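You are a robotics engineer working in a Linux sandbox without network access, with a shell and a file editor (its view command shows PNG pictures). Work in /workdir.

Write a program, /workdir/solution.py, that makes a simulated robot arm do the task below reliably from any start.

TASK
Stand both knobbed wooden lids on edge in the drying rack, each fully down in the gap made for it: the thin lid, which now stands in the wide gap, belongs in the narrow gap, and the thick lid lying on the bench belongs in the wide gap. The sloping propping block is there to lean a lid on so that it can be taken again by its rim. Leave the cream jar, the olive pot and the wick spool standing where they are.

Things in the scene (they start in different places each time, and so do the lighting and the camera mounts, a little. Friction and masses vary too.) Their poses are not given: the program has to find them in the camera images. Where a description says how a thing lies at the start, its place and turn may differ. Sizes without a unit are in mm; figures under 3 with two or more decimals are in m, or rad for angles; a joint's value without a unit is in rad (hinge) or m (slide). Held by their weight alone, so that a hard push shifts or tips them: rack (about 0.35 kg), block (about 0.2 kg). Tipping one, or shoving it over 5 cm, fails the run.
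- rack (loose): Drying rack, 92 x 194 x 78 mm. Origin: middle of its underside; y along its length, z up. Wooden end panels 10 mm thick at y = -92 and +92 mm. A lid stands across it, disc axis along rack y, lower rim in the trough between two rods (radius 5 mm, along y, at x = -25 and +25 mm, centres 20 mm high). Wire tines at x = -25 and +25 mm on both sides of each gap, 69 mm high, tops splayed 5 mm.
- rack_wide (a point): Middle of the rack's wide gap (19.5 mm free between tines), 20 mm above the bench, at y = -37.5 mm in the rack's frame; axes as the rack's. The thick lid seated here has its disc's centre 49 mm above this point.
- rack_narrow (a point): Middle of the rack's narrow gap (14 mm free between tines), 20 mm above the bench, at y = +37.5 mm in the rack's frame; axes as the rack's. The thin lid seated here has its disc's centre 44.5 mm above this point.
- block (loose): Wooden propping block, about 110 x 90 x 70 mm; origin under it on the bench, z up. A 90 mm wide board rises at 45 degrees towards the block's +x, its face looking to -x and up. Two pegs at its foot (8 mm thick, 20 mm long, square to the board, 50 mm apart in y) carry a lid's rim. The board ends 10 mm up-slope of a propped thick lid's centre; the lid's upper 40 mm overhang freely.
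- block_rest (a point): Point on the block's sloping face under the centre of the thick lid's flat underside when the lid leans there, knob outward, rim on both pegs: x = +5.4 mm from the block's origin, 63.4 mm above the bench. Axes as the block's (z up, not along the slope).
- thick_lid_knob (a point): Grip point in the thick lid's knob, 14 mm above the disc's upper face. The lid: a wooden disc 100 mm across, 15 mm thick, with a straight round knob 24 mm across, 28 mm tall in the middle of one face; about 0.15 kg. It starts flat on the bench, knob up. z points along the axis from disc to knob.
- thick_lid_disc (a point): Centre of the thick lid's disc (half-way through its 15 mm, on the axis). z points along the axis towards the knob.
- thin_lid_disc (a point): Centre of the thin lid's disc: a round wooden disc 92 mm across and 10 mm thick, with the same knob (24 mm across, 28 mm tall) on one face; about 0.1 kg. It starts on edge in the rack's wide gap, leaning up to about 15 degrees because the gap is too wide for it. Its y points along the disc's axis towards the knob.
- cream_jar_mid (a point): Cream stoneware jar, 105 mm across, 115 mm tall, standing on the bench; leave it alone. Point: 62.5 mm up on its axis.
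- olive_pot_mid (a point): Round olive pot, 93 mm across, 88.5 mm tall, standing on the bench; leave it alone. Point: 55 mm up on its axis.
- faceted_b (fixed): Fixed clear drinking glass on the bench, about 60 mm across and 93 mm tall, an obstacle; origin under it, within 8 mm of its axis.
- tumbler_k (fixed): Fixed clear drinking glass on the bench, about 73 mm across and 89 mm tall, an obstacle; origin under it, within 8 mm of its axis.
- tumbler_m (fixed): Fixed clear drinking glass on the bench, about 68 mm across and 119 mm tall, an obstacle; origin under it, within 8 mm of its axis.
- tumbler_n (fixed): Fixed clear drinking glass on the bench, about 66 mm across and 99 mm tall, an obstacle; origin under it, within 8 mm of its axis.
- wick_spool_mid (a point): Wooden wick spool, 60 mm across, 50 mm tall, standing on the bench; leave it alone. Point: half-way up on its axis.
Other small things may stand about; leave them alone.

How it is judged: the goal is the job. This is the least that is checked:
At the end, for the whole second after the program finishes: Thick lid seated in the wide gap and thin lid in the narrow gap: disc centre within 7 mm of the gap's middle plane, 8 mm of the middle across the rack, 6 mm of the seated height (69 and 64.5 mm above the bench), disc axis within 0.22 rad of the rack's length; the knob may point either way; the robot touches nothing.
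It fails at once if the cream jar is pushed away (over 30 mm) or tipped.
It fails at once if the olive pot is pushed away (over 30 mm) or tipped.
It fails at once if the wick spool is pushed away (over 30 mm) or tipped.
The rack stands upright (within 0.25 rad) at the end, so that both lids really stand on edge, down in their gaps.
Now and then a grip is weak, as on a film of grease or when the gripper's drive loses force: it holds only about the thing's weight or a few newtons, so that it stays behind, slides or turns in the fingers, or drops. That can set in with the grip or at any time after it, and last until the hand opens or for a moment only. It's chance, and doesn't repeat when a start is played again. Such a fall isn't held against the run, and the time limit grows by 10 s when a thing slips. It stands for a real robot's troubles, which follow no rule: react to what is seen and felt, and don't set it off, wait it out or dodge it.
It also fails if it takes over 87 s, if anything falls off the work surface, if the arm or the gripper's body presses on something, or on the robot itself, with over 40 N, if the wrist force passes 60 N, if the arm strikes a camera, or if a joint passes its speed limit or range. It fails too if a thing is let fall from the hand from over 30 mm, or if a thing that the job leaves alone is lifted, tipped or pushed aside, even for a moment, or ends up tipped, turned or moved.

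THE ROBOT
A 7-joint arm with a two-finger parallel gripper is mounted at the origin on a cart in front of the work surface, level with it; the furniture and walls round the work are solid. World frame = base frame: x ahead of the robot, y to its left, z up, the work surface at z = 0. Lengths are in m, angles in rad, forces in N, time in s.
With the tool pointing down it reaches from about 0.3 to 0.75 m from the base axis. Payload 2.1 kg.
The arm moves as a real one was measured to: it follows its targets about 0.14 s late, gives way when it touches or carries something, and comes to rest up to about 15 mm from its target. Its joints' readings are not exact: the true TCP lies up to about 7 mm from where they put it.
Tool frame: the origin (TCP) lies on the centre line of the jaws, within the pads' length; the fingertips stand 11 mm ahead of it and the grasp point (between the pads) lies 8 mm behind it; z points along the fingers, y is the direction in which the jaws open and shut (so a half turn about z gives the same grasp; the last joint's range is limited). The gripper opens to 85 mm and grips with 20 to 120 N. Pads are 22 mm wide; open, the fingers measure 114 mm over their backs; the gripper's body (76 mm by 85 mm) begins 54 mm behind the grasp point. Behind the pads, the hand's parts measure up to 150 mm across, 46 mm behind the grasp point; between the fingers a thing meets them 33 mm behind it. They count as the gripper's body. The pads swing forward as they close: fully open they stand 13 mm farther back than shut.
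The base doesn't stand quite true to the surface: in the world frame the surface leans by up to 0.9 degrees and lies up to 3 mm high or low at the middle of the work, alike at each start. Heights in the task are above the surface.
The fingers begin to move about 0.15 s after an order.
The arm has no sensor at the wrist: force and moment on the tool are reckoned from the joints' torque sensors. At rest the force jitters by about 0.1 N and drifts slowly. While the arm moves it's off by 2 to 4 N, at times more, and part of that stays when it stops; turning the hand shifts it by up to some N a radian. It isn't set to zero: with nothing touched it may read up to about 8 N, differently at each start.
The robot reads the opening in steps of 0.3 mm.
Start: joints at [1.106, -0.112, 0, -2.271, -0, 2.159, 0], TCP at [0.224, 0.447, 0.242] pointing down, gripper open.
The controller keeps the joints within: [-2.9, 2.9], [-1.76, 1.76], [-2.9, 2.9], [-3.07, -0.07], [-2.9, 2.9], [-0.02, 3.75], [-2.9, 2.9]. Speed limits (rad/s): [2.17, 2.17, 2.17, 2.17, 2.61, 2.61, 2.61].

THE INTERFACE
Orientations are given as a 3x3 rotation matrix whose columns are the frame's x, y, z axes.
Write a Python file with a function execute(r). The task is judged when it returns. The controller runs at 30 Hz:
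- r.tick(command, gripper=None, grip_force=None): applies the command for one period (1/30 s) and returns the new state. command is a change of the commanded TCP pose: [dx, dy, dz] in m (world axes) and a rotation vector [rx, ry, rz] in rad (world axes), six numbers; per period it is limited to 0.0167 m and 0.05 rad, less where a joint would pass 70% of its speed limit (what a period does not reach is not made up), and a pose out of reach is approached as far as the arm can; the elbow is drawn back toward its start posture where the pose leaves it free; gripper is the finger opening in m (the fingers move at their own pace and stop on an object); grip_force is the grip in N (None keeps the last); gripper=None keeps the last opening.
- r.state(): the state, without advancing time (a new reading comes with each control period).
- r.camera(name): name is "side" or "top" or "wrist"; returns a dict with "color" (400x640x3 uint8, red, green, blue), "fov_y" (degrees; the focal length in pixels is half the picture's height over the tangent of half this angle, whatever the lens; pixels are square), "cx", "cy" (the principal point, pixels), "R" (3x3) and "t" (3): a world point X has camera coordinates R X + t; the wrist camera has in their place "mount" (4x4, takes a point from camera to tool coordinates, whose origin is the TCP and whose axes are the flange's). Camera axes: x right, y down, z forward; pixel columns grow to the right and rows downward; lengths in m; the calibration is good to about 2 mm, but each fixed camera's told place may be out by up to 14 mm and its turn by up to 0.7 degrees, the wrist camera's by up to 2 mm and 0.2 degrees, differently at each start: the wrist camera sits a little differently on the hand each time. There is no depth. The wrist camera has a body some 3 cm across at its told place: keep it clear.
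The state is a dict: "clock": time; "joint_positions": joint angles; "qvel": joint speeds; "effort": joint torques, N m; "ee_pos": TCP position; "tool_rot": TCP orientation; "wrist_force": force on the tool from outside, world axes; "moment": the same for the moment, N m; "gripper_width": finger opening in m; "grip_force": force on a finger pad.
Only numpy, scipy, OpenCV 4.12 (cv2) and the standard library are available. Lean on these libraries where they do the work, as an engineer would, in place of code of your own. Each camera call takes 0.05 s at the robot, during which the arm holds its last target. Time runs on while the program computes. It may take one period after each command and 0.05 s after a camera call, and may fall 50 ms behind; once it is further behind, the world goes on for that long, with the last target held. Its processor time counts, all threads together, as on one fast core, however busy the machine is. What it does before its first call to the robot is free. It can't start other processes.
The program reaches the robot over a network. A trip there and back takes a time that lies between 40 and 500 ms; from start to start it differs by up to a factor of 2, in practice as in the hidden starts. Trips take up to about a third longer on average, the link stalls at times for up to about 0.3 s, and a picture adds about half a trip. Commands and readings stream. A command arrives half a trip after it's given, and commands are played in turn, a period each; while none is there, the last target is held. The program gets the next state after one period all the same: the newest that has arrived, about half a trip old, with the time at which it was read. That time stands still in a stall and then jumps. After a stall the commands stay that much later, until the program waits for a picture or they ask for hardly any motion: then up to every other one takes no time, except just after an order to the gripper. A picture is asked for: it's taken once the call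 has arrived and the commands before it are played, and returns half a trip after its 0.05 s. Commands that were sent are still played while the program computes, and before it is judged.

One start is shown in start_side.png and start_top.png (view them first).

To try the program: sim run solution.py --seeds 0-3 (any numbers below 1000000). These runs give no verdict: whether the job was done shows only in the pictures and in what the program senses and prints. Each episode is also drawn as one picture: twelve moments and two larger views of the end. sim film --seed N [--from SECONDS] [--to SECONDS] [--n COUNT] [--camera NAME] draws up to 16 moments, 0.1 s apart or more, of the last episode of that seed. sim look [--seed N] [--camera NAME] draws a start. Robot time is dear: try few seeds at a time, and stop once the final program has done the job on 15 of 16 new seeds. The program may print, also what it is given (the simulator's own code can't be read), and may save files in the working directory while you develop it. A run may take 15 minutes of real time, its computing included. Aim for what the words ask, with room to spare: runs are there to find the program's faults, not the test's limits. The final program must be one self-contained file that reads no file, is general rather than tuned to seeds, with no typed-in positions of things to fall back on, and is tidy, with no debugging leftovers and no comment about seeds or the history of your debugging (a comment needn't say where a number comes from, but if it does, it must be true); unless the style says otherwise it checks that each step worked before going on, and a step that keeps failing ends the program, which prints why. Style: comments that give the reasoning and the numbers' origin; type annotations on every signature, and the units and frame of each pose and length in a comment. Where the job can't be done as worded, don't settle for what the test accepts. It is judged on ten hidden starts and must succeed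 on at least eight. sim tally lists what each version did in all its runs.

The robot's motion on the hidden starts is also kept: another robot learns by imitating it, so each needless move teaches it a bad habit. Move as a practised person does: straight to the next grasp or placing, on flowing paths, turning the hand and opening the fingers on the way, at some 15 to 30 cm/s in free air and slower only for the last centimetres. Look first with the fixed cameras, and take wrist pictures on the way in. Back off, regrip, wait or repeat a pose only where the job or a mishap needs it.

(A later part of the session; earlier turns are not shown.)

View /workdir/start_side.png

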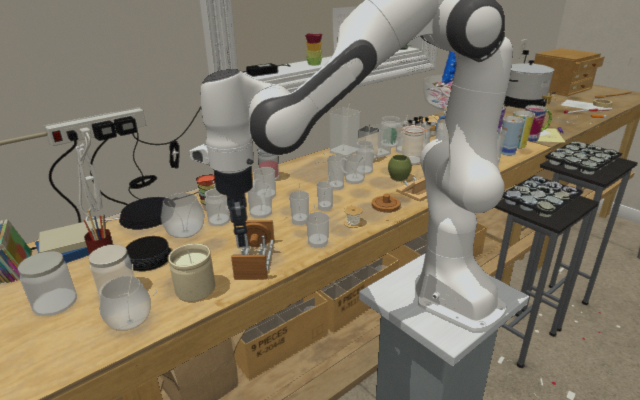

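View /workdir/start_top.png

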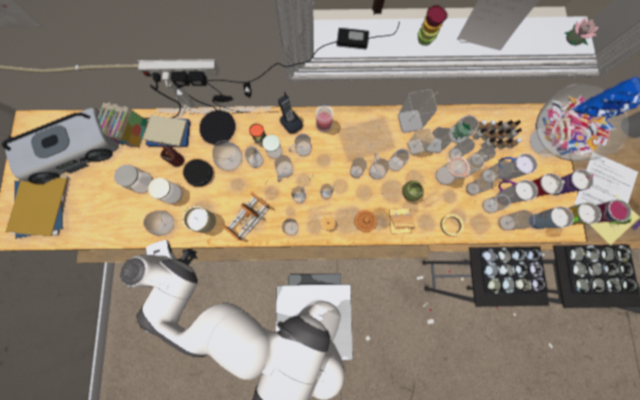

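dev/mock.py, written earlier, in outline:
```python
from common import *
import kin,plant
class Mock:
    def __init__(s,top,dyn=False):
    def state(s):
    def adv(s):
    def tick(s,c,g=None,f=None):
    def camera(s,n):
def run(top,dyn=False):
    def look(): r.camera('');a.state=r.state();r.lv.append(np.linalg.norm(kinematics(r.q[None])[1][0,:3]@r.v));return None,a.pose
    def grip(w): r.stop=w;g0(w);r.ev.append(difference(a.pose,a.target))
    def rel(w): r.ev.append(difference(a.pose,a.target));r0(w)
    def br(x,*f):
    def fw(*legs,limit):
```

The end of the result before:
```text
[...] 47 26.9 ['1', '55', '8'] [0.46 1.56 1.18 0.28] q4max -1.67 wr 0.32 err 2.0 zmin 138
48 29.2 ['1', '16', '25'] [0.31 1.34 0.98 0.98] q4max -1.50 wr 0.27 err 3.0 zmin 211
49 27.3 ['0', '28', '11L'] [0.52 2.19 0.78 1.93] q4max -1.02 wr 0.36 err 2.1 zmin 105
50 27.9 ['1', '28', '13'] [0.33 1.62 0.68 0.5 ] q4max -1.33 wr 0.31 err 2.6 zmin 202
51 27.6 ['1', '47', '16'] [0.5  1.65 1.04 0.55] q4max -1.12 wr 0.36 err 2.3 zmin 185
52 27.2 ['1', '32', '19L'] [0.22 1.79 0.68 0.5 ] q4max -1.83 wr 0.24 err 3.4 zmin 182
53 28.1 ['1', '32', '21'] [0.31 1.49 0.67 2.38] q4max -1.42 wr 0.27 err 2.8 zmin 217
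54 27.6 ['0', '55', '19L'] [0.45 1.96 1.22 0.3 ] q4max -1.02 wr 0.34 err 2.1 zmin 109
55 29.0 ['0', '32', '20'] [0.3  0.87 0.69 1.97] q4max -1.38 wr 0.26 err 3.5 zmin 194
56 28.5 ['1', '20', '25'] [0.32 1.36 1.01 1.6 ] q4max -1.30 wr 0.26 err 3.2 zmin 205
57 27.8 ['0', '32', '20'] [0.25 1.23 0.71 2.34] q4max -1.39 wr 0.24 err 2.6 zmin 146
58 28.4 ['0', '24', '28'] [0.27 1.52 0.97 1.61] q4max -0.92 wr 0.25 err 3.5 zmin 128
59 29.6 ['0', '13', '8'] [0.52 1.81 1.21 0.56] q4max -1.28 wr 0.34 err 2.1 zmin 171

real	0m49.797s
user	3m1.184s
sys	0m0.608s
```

```bash
cd /workdir && mv dev/logs/* dev/old/ && sim run dev/logged.py --seeds 49,54
```

```text
seed 49: ran (30.77 s, 0.47 s of it while the program computed)
  peaks (forces smoothed over 0.04 s; joint_speed as a share of its limit): {'wrist_N': 6.06, 'joint_speed': 0.61}
  printed:
     2.12 rack sc 0.64/624 [475.5, 281.5, -2.7] [-0.2, -1.0, 44.4] 0.10s
     2.12 thin lid sc 0.77/108 [1.3, -31.4, 61.6] [0.0, 0.99, -0.16] 0.12s
     3.92 grip 8.8 69 err [1.1, -0.6, -1.0] [3.0, 5.0, 2.0]
     5.56 held sc 0.76/72 sc 0.76/72 [-1.6, 0.5, 36.6] d [-1.6, 0.5, 1.1] [-0.002, 0.0, -0.002] 0.05s
     5.56 rack sc 0.73/540 [471.5, 282.4, -1.7] [-0.8, -1.2, 44.4] 0.02s
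     7.22 release err [0.7, 1.0, 0.5] [-1.0, 1.0, 0.0]
     8.30 rack sc 0.74/567 [471.6, 282.4, -0.8] [-1.2, -1.0, 44.4] 0.04s
     8.36 thin lid sc 0.87/78 [0.8, 39.3, 64.7] [0.01, 1.0, -0.08] 0.07s
    10.97 thick lid sc 0.67/129 [477.6, -187.0, 8.3] [-0.0, -0.0, 1.0] 0.02s
    12.77 grip 21.9 68 err [1.6, -0.5, 1.3] [-2.0, 3.0, -2.0]
    14.98 held sc 0.82/88 sc 0.81/88 [-8.1, -0.4, 22.6] d [-3.0, -0.4, -1.4] [-0.015, 0.001, -0.003] 0.05s
    15.05 block sc 0.78/170 [547.9, -424.7, 2.7] [0.9, 1.0, -146.6] 0.03s
    17.62 release err [-0.8, -1.3, -2.2] [3.0, -1.0, -0.0]
    20.27 thick lid sc 0.64/129 [-0.7, -0.4, 4.1] [-0.01, 0.02, 1.0] 0.02s
    22.07 grip 13.7 68 err [2.2, -0.1, -3.0] [11.0, 6.0, 5.0]
    26.55 held sc 0.78/77 sc 0.78/77 [-1.3, -0.8, 40.1] d [-1.3, -0.8, 4.6] [-0.001, 0.0, -0.009] 0.03s
    26.55 rack sc 0.78/404 [472.7, 282.6, -2.1] [-1.0, -1.0, 44.3] 0.01s
    28.21 release err [0.6, 1.1, -0.8] [-2.0, 2.0, 1.0]
    29.39 rack sc 0.74/465 [472.5, 282.4, -0.7] [-1.0, -1.1, 44.3] 0.02s
    29.39 thin lid sc 0.77/102 [1.2, 41.0, 62.7] [-0.0, 1.0, -0.06] 0.04s
    29.44 rack sc 0.73/463 [472.5, 282.4, -0.7] [-1.0, -1.2, 44.3] 0.01s
    29.44 thick lid sc 0.82/118 [1.3, -38.0, 67.7] [-0.0, 1.0, -0.0] 0.03s
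    Both lids are seated.
    dev/logs/22593823.pkl
seed 54: ran (30.33 s, 0.23 s of it while the program computed)
  peaks (forces smoothed over 0.04 s; joint_speed as a share of its limit): {'wrist_N': 5.24, 'joint_speed': 0.61}
  printed:
     1.70 rack sc 0.69/613 [426.5, 370.9, -5.4] [0.5, -1.1, 27.7] 0.09s
     1.70 thin lid sc 0.87/104 [1.1, -30.2, 61.6] [-0.01, 0.95, -0.32] 0.11s
     3.53 grip 8.8 69 err [0.9, -1.0, -0.7] [2.0, 3.0, 0.0]
     5.10 held sc 0.80/69 sc 0.80/69 [-0.6, 2.7, 35.5] d [-0.6, 2.7, 0.0] [0.001, 0.0, 0.004] 0.04s
     5.10 rack sc 0.76/540 [423.6, 371.3, -4.3] [0.1, -0.9, 27.7] 0.02s
     6.81 release err [1.2, -0.0, 1.2] [1.0, 3.0, 0.0]
     7.88 rack sc 0.80/557 [422.1, 372.0, -3.4] [-0.8, -0.8, 27.7] 0.03s
     7.88 thin lid sc 0.85/112 [1.4, 38.9, 62.3] [0.0, 1.0, -0.0] 0.05s
    10.32 thick lid sc 0.69/122 [447.7, -89.5, 4.6] [-0.0, 0.0, 1.0] 0.02s
    12.22 grip 21.9 68 err [0.2, 1.5, 1.1] [-4.0, -0.0, -3.0]
    14.80 held sc 0.66/91 sc 0.67/91 [-10.7, -0.3, 22.5] d [4.2, -0.3, 0.1] [0.017, -0.004, 0.012] 0.05s
    14.85 block sc 0.73/178 [549.8, -463.7, 0.7] [0.9, 1.0, 160.7] 0.03s
    17.35 release err [0.9, -0.0, -2.5] [-1.0, 3.0, 1.0]
    19.73 thick lid sc 0.75/128 [-1.2, 0.9, 5.5] [0.02, 0.01, 1.0] 0.02s
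    21.24 grip 14.0 70 err [0.6, -1.9, -1.3] [5.0, 1.0, 4.0]
    26.15 held sc 0.83/75 sc 0.83/75 [-0.4, 0.2, 36.8] d [-0.4, 0.2, 1.3] [-0.0, 0.0, 0.006] 0.02s
    26.15 rack sc 0.80/406 [424.0, 372.3, -4.8] [-1.1, -0.9, 27.6] 0.01s
    27.82 release err [1.4, 1.9, 0.4] [-0.0, 3.0, 3.0]
    28.96 rack sc 0.75/468 [423.5, 372.4, -2.8] [-1.3, -0.9, 27.6] 0.02s
    28.96 thin lid sc 0.91/107 [1.0, 40.5, 63.5] [-0.01, 1.0, 0.02] 0.04s
    28.96 rack sc 0.75/471 [423.5, 372.4, -2.7] [-1.3, -0.9, 27.6] 0.02s
    29.02 thick lid sc 0.88/116 [1.3, -38.9, 65.5] [0.01, 1.0, 0.01] 0.03s
    Both lids are seated.
    dev/logs/22595962.pkl
seed 49 drawn, picture: /workdir/pics/film_14_49.png
seed 54 drawn, picture: /workdir/pics/film_14_54.png
2 run
```

```bash
cd /workdir && for s in 49 54; do sim film --seed $s --from 3 --to 29 --n 2 --camera top; done; sim film --seed 49 --from 20.9 --to 23.1 --n 12 --camera wrist; sim tally | tail -2; python3 -c "
import cv2,numpy as np,glob,os
o=[]
for f in sorted(glob.glob('pics/part_*'),key=os.path.getmtime)[-3:-1]:
  im=cv2.imread(f);a,b=im[:,:600],im[:,600:]
  c=lambda i:cv2.resize(i[190:290,370:490],None,fx=3,fy=3,interpolation=cv2.INTER_CUBIC)
  o.append(np.hstack([c(a),c(b),np.clip(cv2.absdiff(c(a),c(b)).astype(int)*6,0,255).astype('u1')]))
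cv2.imwrite('dev/a.png',np.vstack(o))"; cp $(ls -t pics/part_* | head -1) dev/b.png
```

View /workdir/dev/a.png

View /workdir/dev/b.png

```text
picture: /workdir/pics/part_7_49.png
picture: /workdir/pics/part_8_54.png
picture: /workdir/pics/part_9_49.png
version 5, dev/logged.py: 2 runs, on seeds 49,54; peak wrist force 6 N, highest fall 0 mm, largest shift of a thing to be left alone 7 mm
The program as it stands hasn't run.
```

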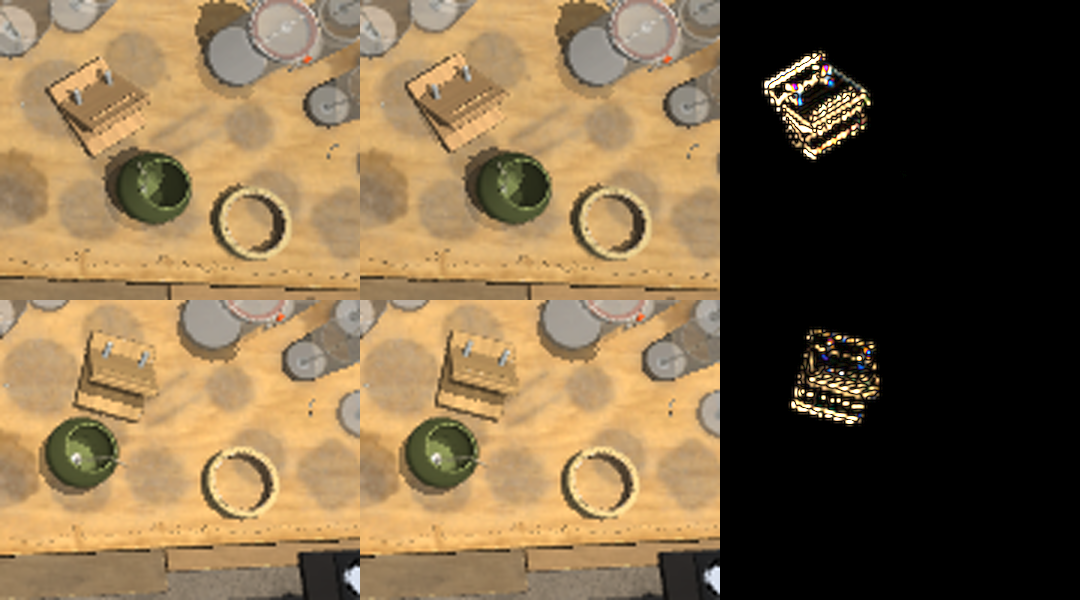

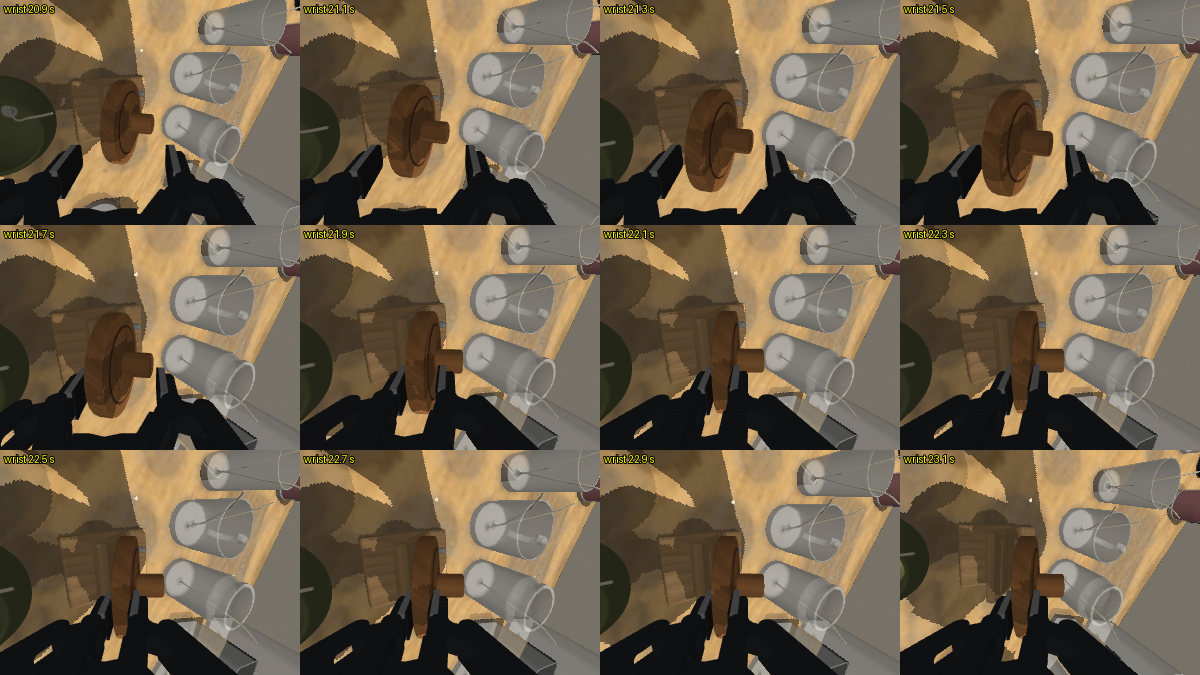

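```bash
cd /workdir && export OMP_NUM_THREADS=1 && cat > /tmp/m2.py <<'E'
import sys;sys.path.insert(0,'dev')
from mock import *
rc=S.route_costs
def one(i):
    out=[]
    def f(j,routes):
        c=rc(j,routes)
        if len(routes)==40:
            fr=sys._getframe(1).f_locals;tot=c+fr['fines']+250*fr['intrusion']+100*fr['strikes'].any((1,2));L=np.arange(40)//2%2==1
            for m in (~L,L):
                k=np.flatnonzero(m)[tot[m].argmin()];out.append((int(k),round(tot[k],1),round(c[k],1),round(250*fr['intrusion'][k],1)))
            k=out[0][0];p=fr['points'][k,1];d=np.array(fr['depths'])[:,k].max(2).sum(1);out.append((d*1e3).round())
            away=fr['obstacles'][0][0][k,1];out.append([(round(a*1e3),round(z*1e3)) for a,z in zip(away,p[:,2]) if a<.025 and z<.125][:4])
        return c
    S.route_costs=f;run(TOPS[i]);return i,out
from multiprocessing import Pool
for o in Pool(4).map(one,[14,18,46,52,49,54,2,33,0,58]):print(str(o).replace('np.float64',''))
E
python3 /tmp/m2.py
```

```text
(14, [(5, (13.7), (9.4), (3.9)), (7, (12.5), (8.1), (0.0)), array([16.,  0.,  0.]), [(19, 84), (11, 112)]])
(18, [(8, (14.1), (14.1), (0.0)), (10, (13.8), (9.8), (0.0)), array([0., 0., 0.]), []])
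(46, [(21, (15.5), (14.2), (0.5)), (23, (13.7), (8.9), (0.0)), array([0., 0., 2.]), []])
(52, [(17, (16.2), (14.9), (0.5)), (19, (13.7), (8.9), (0.0)), array([0., 0., 2.]), []])
(49, [(13, (27.2), (7.0), (19.8)), (11, (17.6), (6.0), (7.6)), array([79.,  0.,  0.]), [(0, 81), (19, 76), (0, 84), (4, 79)]])
(54, [(17, (27.8), (13.9), (13.1)), (19, (18.3), (8.2), (5.3)), array([52.,  0.,  2.]), [(9, 81), (5, 82), (0, 113)]])
(2, [(24, (8.4), (8.0), (0.0)), (26, (11.4), (7.0), (0.0)), array([0., 0., 0.]), []])
(33, [(8, (10.3), (8.0), (2.3)), (10, (11.0), (7.0), (0.0)), array([9., 0., 0.]), []])
(0, [(21, (9.3), (8.0), (0.5)), (23, (11.0), (6.2), (0.0)), array([0., 0., 2.]), []])
(58, [(28, (8.8), (8.5), (0.3)), (30, (11.3), (7.3), (0.0)), array([1., 0., 0.]), []])
```

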